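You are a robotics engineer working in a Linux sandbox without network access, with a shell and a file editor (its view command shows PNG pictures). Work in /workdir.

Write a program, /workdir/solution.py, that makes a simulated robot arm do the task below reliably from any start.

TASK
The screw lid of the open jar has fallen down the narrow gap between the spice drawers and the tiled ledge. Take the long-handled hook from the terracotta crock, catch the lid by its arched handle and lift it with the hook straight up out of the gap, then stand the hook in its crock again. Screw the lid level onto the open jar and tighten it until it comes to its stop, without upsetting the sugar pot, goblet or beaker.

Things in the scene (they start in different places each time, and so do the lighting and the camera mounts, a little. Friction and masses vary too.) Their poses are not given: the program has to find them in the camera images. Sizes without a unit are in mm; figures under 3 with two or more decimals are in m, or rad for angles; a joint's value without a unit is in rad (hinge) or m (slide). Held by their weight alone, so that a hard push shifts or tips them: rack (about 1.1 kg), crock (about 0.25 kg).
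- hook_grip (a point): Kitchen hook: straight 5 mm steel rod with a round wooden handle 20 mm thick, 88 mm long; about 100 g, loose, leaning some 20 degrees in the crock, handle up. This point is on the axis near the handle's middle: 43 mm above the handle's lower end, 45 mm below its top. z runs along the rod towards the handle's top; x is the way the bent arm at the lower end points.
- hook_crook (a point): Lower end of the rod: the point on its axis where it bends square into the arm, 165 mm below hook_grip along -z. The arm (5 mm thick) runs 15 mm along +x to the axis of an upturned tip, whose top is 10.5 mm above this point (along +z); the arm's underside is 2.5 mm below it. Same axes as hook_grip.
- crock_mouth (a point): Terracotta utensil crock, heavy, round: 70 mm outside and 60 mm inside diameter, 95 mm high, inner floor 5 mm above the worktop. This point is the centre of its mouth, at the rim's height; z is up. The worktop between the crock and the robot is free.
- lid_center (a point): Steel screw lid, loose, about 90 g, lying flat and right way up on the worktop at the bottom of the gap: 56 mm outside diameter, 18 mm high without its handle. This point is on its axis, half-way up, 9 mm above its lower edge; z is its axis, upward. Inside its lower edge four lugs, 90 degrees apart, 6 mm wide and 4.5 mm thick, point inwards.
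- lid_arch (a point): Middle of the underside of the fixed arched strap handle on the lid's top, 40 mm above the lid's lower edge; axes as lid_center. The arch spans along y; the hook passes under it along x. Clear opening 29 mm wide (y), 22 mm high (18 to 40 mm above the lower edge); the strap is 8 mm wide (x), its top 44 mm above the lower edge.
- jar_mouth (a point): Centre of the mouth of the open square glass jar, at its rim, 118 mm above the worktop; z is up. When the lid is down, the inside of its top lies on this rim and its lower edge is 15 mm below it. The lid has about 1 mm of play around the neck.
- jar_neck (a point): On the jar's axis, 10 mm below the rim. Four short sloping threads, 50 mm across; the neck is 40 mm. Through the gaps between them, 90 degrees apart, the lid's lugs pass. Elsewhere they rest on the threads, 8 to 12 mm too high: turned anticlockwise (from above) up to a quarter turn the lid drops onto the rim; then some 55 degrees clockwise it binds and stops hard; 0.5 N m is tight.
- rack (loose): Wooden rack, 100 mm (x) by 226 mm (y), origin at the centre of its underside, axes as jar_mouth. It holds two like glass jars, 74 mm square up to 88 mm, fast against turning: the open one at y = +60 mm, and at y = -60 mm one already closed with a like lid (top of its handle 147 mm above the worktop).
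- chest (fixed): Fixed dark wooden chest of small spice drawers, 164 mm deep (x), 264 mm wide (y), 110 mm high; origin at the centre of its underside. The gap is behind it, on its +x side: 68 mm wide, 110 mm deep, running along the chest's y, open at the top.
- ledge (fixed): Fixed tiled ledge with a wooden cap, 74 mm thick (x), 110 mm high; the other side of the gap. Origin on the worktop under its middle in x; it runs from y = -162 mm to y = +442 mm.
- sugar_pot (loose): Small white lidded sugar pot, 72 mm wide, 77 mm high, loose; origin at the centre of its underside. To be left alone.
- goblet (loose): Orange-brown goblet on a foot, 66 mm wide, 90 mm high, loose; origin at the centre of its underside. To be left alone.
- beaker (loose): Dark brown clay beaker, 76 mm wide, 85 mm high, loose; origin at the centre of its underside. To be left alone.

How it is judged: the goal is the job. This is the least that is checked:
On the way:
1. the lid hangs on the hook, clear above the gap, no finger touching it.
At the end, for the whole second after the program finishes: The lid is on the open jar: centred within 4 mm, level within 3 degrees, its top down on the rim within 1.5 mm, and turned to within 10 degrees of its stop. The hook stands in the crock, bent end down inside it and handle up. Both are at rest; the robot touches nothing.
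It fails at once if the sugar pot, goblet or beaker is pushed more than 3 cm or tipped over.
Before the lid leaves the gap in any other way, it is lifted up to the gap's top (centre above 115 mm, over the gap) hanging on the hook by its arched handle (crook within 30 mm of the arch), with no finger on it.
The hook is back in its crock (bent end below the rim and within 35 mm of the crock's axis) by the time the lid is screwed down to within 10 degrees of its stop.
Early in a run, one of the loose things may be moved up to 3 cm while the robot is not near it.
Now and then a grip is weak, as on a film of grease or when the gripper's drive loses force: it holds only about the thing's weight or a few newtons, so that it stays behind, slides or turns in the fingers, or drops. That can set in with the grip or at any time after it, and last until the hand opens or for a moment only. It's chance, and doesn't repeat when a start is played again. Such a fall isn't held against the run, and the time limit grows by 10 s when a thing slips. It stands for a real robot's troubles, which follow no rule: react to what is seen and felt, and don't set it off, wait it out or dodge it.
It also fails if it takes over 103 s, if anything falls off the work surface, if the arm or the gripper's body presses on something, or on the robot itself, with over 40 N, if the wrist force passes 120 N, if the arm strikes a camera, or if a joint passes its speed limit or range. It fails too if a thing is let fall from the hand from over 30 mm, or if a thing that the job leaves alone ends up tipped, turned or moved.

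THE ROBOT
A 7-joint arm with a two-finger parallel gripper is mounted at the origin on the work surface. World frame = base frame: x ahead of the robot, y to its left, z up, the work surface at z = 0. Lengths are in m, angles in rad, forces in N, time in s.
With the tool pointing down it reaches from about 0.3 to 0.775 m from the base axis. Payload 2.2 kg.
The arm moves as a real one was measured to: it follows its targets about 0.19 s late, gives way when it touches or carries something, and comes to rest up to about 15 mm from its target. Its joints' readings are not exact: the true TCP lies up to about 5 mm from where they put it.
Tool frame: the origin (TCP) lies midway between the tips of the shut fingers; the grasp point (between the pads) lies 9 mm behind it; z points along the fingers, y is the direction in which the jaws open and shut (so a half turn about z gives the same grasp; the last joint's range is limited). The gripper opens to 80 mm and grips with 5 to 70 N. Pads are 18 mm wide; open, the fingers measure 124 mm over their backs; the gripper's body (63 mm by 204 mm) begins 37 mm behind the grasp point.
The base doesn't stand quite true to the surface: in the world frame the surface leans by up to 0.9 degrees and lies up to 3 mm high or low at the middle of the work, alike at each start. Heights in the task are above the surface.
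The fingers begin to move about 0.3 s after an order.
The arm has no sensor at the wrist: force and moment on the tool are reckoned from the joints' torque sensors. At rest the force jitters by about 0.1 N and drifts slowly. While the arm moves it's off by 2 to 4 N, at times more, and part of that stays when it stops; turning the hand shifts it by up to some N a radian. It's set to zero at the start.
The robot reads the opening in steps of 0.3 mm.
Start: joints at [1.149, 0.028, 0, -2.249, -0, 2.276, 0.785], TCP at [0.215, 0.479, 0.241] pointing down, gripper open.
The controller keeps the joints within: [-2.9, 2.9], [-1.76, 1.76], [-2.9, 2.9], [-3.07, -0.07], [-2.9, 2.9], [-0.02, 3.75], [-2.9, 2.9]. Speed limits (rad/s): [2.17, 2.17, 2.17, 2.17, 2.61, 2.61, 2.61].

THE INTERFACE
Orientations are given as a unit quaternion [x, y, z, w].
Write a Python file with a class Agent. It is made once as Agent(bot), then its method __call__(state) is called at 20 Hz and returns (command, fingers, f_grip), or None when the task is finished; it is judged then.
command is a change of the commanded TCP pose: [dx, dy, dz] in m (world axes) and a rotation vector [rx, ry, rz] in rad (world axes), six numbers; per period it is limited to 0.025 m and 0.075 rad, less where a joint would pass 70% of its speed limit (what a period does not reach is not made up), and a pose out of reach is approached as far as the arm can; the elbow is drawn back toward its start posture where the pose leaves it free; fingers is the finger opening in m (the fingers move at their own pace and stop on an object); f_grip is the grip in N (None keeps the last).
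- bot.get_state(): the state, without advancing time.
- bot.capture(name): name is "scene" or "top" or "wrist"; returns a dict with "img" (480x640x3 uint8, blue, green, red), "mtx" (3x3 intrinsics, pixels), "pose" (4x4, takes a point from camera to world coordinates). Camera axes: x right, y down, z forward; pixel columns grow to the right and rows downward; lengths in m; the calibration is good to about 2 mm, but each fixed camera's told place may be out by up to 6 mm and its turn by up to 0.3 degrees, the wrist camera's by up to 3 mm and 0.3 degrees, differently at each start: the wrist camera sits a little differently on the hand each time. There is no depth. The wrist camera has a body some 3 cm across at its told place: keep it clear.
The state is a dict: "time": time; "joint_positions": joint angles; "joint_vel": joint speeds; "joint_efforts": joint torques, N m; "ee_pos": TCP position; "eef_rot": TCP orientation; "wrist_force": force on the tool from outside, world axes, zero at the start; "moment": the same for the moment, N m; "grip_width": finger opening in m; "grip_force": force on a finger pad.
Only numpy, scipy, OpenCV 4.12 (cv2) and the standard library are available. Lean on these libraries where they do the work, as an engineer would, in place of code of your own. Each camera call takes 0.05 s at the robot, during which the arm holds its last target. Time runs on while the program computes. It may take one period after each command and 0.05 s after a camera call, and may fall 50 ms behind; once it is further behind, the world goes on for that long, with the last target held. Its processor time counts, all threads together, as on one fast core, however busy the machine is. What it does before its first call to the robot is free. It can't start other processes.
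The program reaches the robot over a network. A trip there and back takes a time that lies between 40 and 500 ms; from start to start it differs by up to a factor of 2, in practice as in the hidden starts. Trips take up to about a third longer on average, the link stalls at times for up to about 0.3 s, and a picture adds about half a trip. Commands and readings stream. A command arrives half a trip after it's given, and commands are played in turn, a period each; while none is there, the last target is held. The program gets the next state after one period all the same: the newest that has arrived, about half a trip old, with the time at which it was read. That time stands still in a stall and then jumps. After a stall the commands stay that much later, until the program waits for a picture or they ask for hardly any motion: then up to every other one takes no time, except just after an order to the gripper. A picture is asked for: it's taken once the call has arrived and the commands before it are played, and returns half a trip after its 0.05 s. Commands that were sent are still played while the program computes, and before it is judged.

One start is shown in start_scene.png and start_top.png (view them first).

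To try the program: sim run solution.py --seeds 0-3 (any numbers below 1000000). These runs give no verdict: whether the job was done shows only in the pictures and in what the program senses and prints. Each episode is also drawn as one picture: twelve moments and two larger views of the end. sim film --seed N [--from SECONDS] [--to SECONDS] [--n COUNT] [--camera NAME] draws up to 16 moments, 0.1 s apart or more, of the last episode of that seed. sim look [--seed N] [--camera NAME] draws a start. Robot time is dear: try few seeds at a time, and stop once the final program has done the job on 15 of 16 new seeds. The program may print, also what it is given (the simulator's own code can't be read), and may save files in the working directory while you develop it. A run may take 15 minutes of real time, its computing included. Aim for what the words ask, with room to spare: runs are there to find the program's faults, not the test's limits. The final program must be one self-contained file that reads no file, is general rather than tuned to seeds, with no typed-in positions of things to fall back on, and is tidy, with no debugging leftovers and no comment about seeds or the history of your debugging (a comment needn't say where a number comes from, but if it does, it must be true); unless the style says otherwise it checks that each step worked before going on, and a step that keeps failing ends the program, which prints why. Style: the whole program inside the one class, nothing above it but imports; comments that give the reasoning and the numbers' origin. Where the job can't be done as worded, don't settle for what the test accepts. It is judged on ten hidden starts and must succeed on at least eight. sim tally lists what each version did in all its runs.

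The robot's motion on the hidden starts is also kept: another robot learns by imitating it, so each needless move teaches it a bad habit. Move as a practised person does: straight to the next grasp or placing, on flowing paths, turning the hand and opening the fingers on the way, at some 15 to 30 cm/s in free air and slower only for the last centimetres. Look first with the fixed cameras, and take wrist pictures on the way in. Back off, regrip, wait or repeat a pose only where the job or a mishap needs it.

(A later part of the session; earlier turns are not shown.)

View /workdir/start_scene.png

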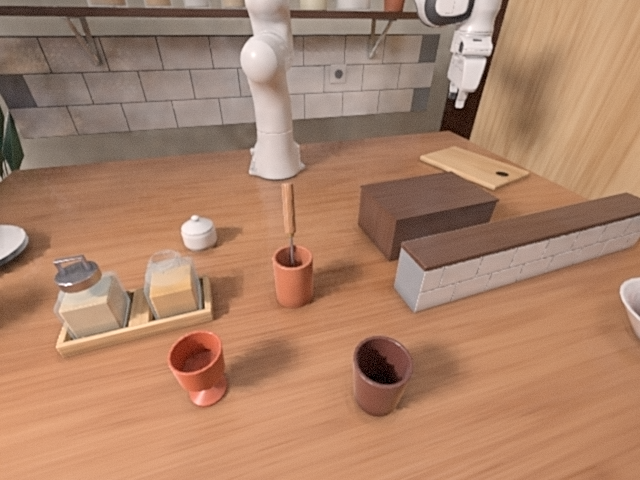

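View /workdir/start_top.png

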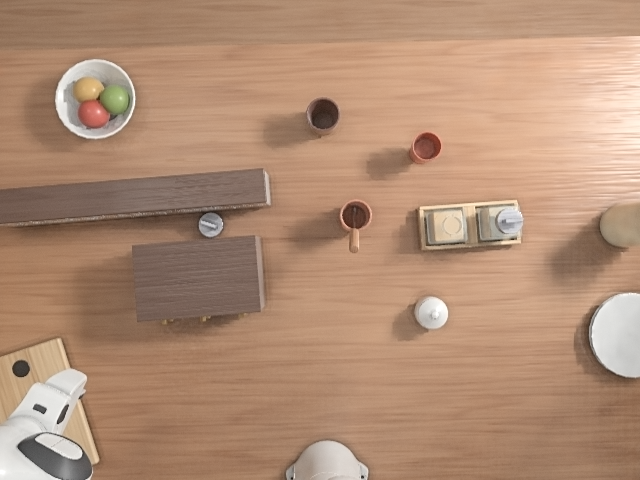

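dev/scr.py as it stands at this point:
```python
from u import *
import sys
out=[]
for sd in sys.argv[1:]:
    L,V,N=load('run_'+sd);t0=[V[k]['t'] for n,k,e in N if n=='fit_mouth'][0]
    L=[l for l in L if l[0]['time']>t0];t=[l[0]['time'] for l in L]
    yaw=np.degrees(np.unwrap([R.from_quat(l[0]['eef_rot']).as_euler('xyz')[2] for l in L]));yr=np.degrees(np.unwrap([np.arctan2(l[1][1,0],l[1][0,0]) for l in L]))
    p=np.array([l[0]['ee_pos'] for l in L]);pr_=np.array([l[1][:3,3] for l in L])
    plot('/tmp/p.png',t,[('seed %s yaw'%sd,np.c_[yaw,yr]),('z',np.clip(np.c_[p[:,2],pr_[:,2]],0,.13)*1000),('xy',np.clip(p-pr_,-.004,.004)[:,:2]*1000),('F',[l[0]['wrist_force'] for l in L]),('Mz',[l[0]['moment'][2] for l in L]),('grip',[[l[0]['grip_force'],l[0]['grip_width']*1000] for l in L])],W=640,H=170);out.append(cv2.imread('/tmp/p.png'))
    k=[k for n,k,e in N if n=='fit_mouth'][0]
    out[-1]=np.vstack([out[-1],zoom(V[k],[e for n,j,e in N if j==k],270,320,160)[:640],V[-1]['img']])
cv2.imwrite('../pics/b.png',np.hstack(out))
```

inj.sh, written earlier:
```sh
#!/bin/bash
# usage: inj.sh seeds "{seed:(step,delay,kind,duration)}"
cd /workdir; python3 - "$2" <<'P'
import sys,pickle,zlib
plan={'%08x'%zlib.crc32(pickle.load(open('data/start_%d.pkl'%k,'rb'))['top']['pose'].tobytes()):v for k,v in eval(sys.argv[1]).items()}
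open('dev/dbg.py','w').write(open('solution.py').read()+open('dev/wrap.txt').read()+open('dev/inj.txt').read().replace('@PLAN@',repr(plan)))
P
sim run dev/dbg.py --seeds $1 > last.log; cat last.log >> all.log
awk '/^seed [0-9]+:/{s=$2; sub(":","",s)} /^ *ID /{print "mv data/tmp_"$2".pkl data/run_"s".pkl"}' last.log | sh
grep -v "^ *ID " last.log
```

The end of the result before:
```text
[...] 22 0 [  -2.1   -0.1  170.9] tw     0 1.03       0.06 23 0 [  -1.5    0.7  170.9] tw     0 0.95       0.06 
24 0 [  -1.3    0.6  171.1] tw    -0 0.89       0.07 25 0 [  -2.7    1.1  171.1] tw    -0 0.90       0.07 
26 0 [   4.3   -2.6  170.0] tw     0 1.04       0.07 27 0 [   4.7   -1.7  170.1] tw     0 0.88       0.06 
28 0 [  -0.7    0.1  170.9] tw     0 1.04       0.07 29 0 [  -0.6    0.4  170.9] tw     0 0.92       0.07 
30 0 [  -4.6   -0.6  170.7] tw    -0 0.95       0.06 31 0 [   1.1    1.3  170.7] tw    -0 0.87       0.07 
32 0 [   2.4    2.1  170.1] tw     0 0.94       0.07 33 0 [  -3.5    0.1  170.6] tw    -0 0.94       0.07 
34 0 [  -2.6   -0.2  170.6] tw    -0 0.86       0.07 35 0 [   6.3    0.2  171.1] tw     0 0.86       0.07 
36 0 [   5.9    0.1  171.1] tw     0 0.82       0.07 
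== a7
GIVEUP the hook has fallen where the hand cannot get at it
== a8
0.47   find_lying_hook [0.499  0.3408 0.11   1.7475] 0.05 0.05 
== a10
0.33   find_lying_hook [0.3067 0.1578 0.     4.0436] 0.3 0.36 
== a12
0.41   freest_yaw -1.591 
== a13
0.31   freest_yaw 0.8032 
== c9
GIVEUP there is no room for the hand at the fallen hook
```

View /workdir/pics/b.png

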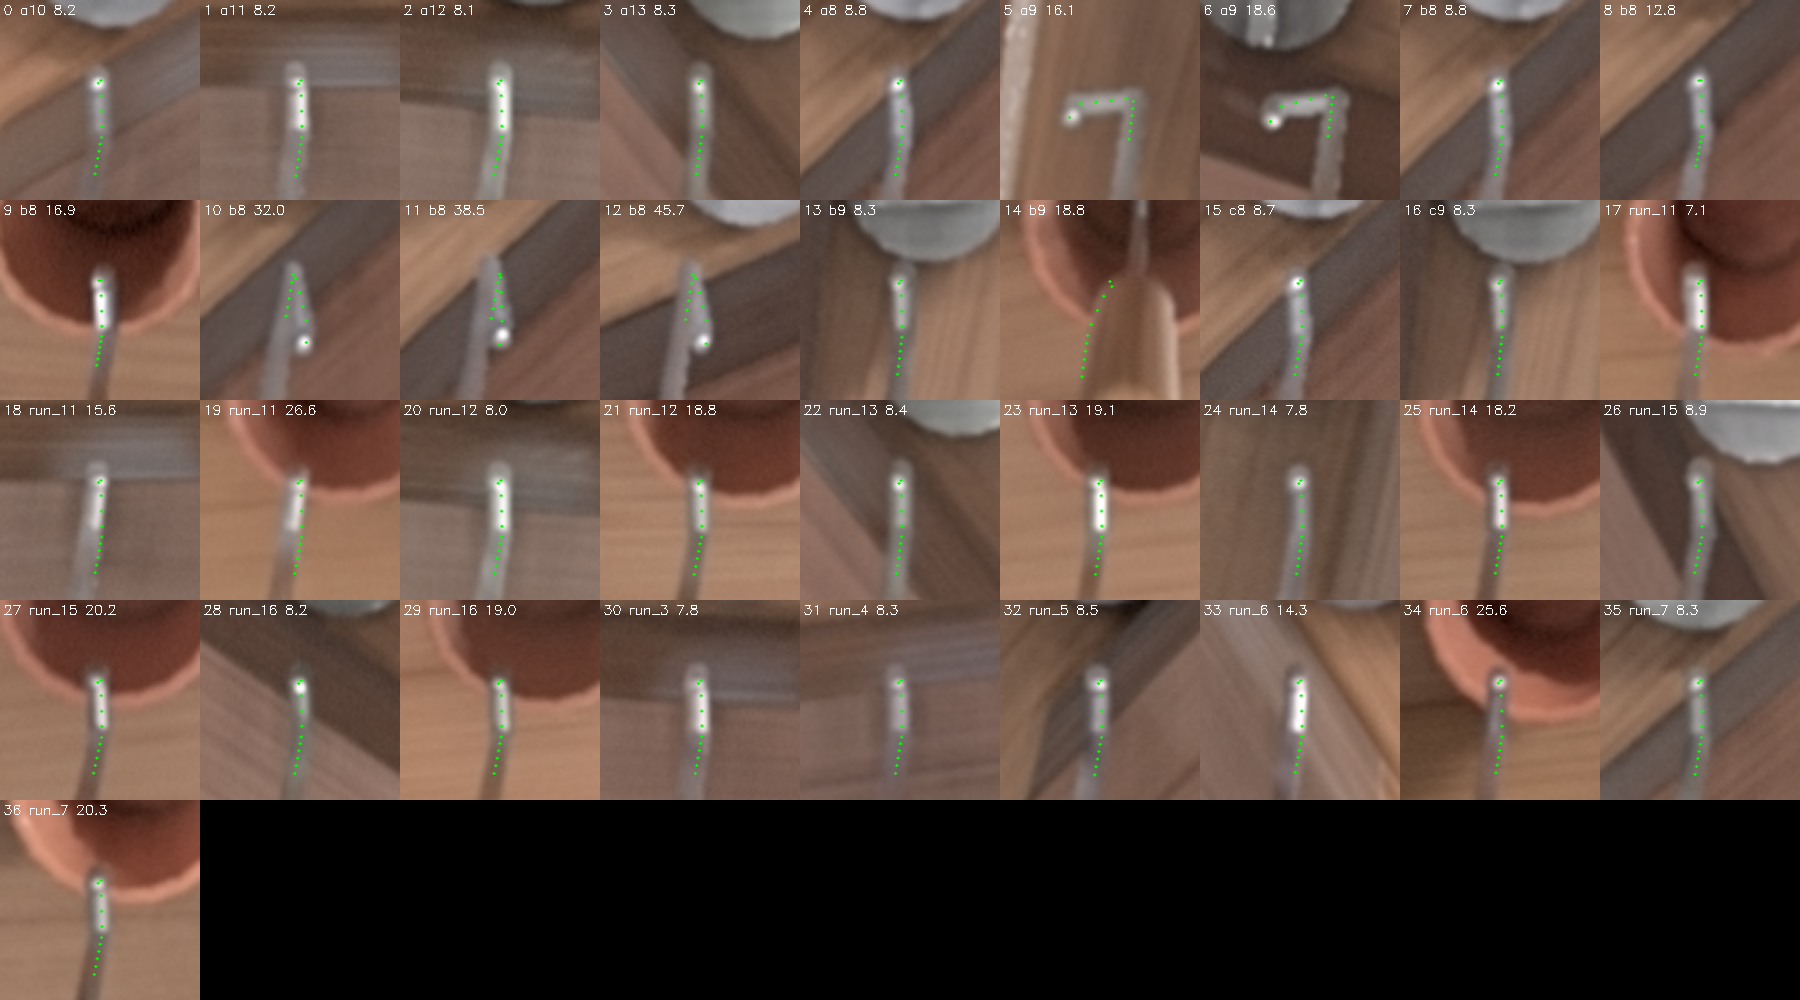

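```bash
cd /workdir && cat >> dev/inj.txt <<'P'
    def fit_mouth(s,v):
        r=super().fit_mouth(v);p=s.PLAN.get(s.id)
        if p and p[0]=='mouth' and r is not None: r=r+[p[1],p[2],0];print('INJECT',p)
        return r
    def find_jar(s,v):
        p=s.PLAN.get(s.id)
        if p and p[0]=='entry': s.ENTRY=np.radians(p[1]);print('INJECT',p)
        return super().find_jar(v)
    def track_hook(s,v):
        r=super().track_hook(v);p=s.PLAN.get(s.id)
        if p and p[0]=='strap' and not s.done: s.done=True;s.held=s.held@s.frame([-p[1],0,0]);print('INJECT',p)
        return r
P
./inj.sh 17-19 "{17:('mouth',.003,.0025),18:('entry',25),19:('strap',.008)}" | cut -c1-170 | grep -vE "find_gap|find_crocks|lid_hangs|fit_gap|set_down|stand_hook|grasp -> True|find_jar"; cd dev; python3 scr.py 17 18 19
```

View /workdir/pics/b.png

```text
seed 17: ran (44.85 s, 0.6 s of it while the program computed)
  peaks (forces smoothed over 0.04 s; joint_speed as a share of its limit): {'wrist_N': 11.64, 'joint_speed': 0.5}
  printed:
    0.38   fit_lid <[0.5772 0.1718 0.    ] yaw 19.2> L0.33 0.7 0.76 0.77 
    0.38   find_hook [ 0.608  -0.027  -0.      2.6375  0.3777  0.0806] 0.37 0.72 0.65 
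    3.27   find_hook [ 0.6207 -0.0331  0.      2.694   0.4469 -0.0036] 0.76 0.7 
    5.17 take_hook -> catch_lid 
    7.85   fit_held_hook (<[-0.0034  0.0011  0.1709] yaw -0.2>, 0.8518) 0.85 1.99 0.96 <[-0.0006  0.0012  0.1709] yaw -0.2>
    7.85   track_hook False 0.85 1.99 0.96 
    7.85   fit_lid <[0.5926 0.1614 0.    ] yaw 16.9> L0.45 0.64 0.76 0.81 
    10.07 feel -> True <[0.5693 0.1528 0.0177] yaw 17.2>
    10.68 touch_lid -> -0.002773 
    13.50 catch_lid -> lay_lid 
    15.85 feel -> True <[0.4599 0.1833 0.1272] yaw -0.0>
    16.45 touch_lid -> -0.003271 
    16.45 lay_lid -> return_hook 
    19.09   fit_held_hook (<[-0.0033  0.0014  0.1709] yaw -0.2>, 0.8113) 0.81 1.74 0.69 <[-0.0034  0.0011  0.1709] yaw -0.2>
    19.09   track_hook False 0.81 1.74 0.69 
    21.39 feel -> False <[ 0.6283 -0.0318  0.0068] yaw -3.1>
    21.94 return_hook -> take_lid 
    23.93   find_hook [ 0.6049 -0.0249 -0.      3.1508  0.3786  0.0591] 0.62 0.62 
    24.28   fit_lid <[0.4671 0.1885 0.107 ] yaw 2.8> L0.40 0.49 0.73 0.77 
    26.25 take_lid -> seat_lid 
    29.42   fit_mouth [ 0.5165 -0.2538  0.118 ] L0.01 0.66 
    INJECT ('mouth', 0.003, 0.0025)
    29.42   fit_held_lid <[ 0.0011 -0.0002  0.0047] yaw -0.2> 0.65 <[ 0.0006 -0.0001  0.0073] yaw -0.2>
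    32.36 feel -> True <[ 0.52   -0.2513  0.116 ] yaw -52.5>
    39.17 feel -> True <[ 0.5157 -0.2521  0.102 ] yaw -52.8>
    39.17 seat_lid -> tighten 
    43.50   fit_lid <[ 0.5181 -0.2535  0.1004] yaw 75.1> L0.43 0.46 0.82 0.84 
    43.50 tighten -> None final [-0.0014 -0.0022 -0.0026] rel 0.8
seed 18: ran (40.57 s, 0.77 s of it while the program computed)
  peaks (forces smoothed over 0.04 s; joint_speed as a share of its limit): {'wrist_N': 10.73, 'joint_speed': 0.58}
  printed:
    0.47   fit_lid <[0.5594 0.2182 0.    ] yaw 35.9> L0.40 0.7 0.68 0.69 
    0.47   find_hook [ 0.6256 -0.0194 -0.      3.5232  0.4526 -0.114 ] 0.25 0.66 0.41 0.63 
    3.84   find_hook [ 0.6262 -0.03   -0.      3.3834  0.441  -0.0391] 0.6 0.61 
    5.80 take_hook -> catch_lid 
    8.49   fit_held_hook (<[-0.0006 -0.0012  0.1699] yaw 0.0>, 0.9632) 0.96 1.85 0.94 <[-0.0003  0.0001  0.1699] yaw 0.0>
    8.49   track_hook False 0.96 1.85 0.94 
    8.49   fit_lid <[0.5647 0.2103 0.    ] yaw 36.0> L0.51 0.65 0.8 0.82 
    10.57 feel -> True <[0.5446 0.1943 0.02  ] yaw 35.9>
    11.11 touch_lid -> -0.0004715 
    14.06 catch_lid -> lay_lid 
    16.01 feel -> True <[0.4439 0.2227 0.1297] yaw 0.4>
    16.86 touch_lid -> -0.0007969 
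    16.86 lay_lid -> return_hook 
    19.61   fit_held_hook (<[-0.0006 -0.0005  0.1699] yaw 0.0>, 0.8685) 0.87 1.96 0.83 <[-0.0006 -0.0012  0.1699] yaw 0.0>
    19.61   track_hook False 0.87 1.96 0.83 
    21.91 feel -> False <[ 0.6341 -0.0279  0.0067] yaw -2.8>
    22.51 return_hook -> take_lid 
    24.63   find_hook [ 0.6206 -0.0253 -0.      3.097   0.4259  0.0742] 0.68 0.7 
    INJECT ('entry', 25)
    25.06   fit_lid <[0.4518 0.2264 0.1092] yaw 3.0> L0.41 0.49 0.71 0.74 
    27.06 take_lid -> seat_lid 
    30.40   fit_mouth [ 0.5784 -0.2163  0.1196] L0.02 0.75 
    30.40   fit_held_lid <[0.0001 0.0008 0.0053] yaw -0.1> 0.59 <[0.0007 0.     0.0064] yaw -0.1>
    32.55 feel -> True <[ 0.5784 -0.2164  0.1141] yaw 9.0>
    34.55 feel -> True <[ 0.5794 -0.2167  0.1035] yaw 44.4>
    34.55 seat_lid -> tighten 
    39.15   fit_lid <[ 0.5806 -0.2177  0.1032] yaw 161.0> L0.44 0.42 0.67 0.7 
    39.15 tighten -> None final [ 0.0022 -0.0014 -0.0014] rel -2.9
seed 19: ran (54.22 s, 1.11 s of it while the program computed)
  peaks (forces smoothed over 0.04 s; joint_speed as a share of its limit): {'wrist_N': 13.52, 'joint_speed': 0.53}
  printed:
    0.33   fit_lid <[ 0.5717  0.3396 -0.    ] yaw 163.0> L0.40 0.7 0.79 0.8 
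    0.33   find_hook [ 0.6112 -0.0362  0.      3.8145  0.4633 -0.0153] 0.3 0.76 0.65 
    3.52   find_hook [ 0.6081 -0.0494  0.      3.7947  0.4132 -0.0272] 0.6 0.55 
    5.38 take_hook -> catch_lid 
    8.54   fit_held_hook (<[ 0.0028 -0.0016  0.1706] yaw 0.1>, 0.8387) 0.84 1.89 0.95 <[ 0.0001 -0.0002  0.1706] yaw 0.1>
    8.54   track_hook False 0.84 1.89 0.95 
    INJECT ('strap', 0.008)
    8.54   fit_lid <[ 0.5778  0.3339 -0.    ] yaw 163.8> L0.49 0.65 0.81 0.81 
    9.98 feel -> True <[0.5557 0.3392 0.049 ] yaw -16.0>
    10.83 touch_lid -> 0.02848 
    10.83 catch_lid -> catch_lid 
    12.28   fit_held_hook (<[ 0.0034 -0.002   0.1706] yaw 0.1>, 0.6449) 0.64 1.81 0.92 <[-0.0052 -0.0016  0.1708] yaw 0.1>
    12.28   fit_held_hook (<[ 0.0002 -0.0023  0.1848] yaw 0.1>, 0.8844) 0.88 1.8 0.92 <[-0.0052 -0.0016  0.1708] yaw 0.1>
    12.28   track_hook True 0.88 1.8 0.92 
    12.28 catch_lid -> return_hook 
    14.59   fit_held_hook (<[-0.0002 -0.0028  0.1849] yaw 0.1>, 0.8116) 0.81 1.8 0.87 <[ 0.0002 -0.0023  0.1848] yaw 0.1>
    14.59   track_hook False 0.81 1.8 0.87 
    16.91 feel -> False <[ 0.615  -0.0473  0.0056] yaw -4.8>
    17.46 return_hook -> take_hook 
    18.36   find_hook [ 0.6092 -0.0446  0.      3.1518  0.4504 -0.0329] 0.7 0.64 
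    20.23 take_hook -> catch_lid 
    23.38   fit_held_hook (<[0.0013 0.0023 0.1706] yaw -0.5>, 0.8883) 0.89 1.4 1.06 <[0.0003 0.0007 0.1706] yaw -0.4>
    23.38   track_hook False 0.89 1.4 1.06 
    23.38   fit_lid <[ 0.5779  0.3341 -0.    ] yaw 165.2> L0.49 0.65 0.8 0.82 
    25.58 feel -> True <[0.5504 0.3402 0.0211] yaw -15.0>
    26.18 touch_lid -> 0.0005915 
    29.14 catch_lid -> lay_lid 
    31.34 feel -> True <[0.4452 0.2428 0.1299] yaw 0.4>
    31.79 touch_lid -> -0.0005538 
    31.79 lay_lid -> return_hook 
    34.48   fit_held_hook (<[0.0004 0.0028 0.1706] yaw -0.5>, 0.816) 0.82 1.51 0.76 <[0.0013 0.0023 0.1706] yaw -0.5>
    34.48   track_hook False 0.82 1.51 0.76 
    36.79 feel -> False <[ 0.6179 -0.0437  0.0072] yaw -4.2>
    37.33 return_hook -> take_lid 
    39.48   find_hook [ 0.6111 -0.0354  0.      3.1766  0.4797  0.0147] 0.77 0.66 
    39.75   fit_lid <[0.4512 0.245  0.1094] yaw 178.8> L0.37 0.53 0.56 0.64 
    41.60 take_lid -> seat_lid 
    44.95   fit_mouth [ 0.537  -0.2507  0.117 ] L0.02 0.71 
    44.95   fit_held_lid <[-0.0019 -0.001   0.0083] yaw -179.8> 0.68 <[ 0.0004 -0.0006  0.0068] yaw -179.8>
    48.95 feel -> True <[ 0.5365 -0.2503  0.1005] yaw 147.3>
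    48.95 seat_lid -> tighten 
    52.80   fit_lid <[ 0.5395 -0.2522  0.102 ] yaw 96.2> L0.43 0.38 0.77 0.79 
    52.80 tighten -> None final [ 0.0025 -0.0016 -0.    ] rel 2.0
seed 17 drawn, picture: /workdir/pics/film_77_17.png
seed 18 drawn, picture: /workdir/pics/film_77_18.png
seed 19 drawn, picture: /workdir/pics/film_77_19.png
3 run
```

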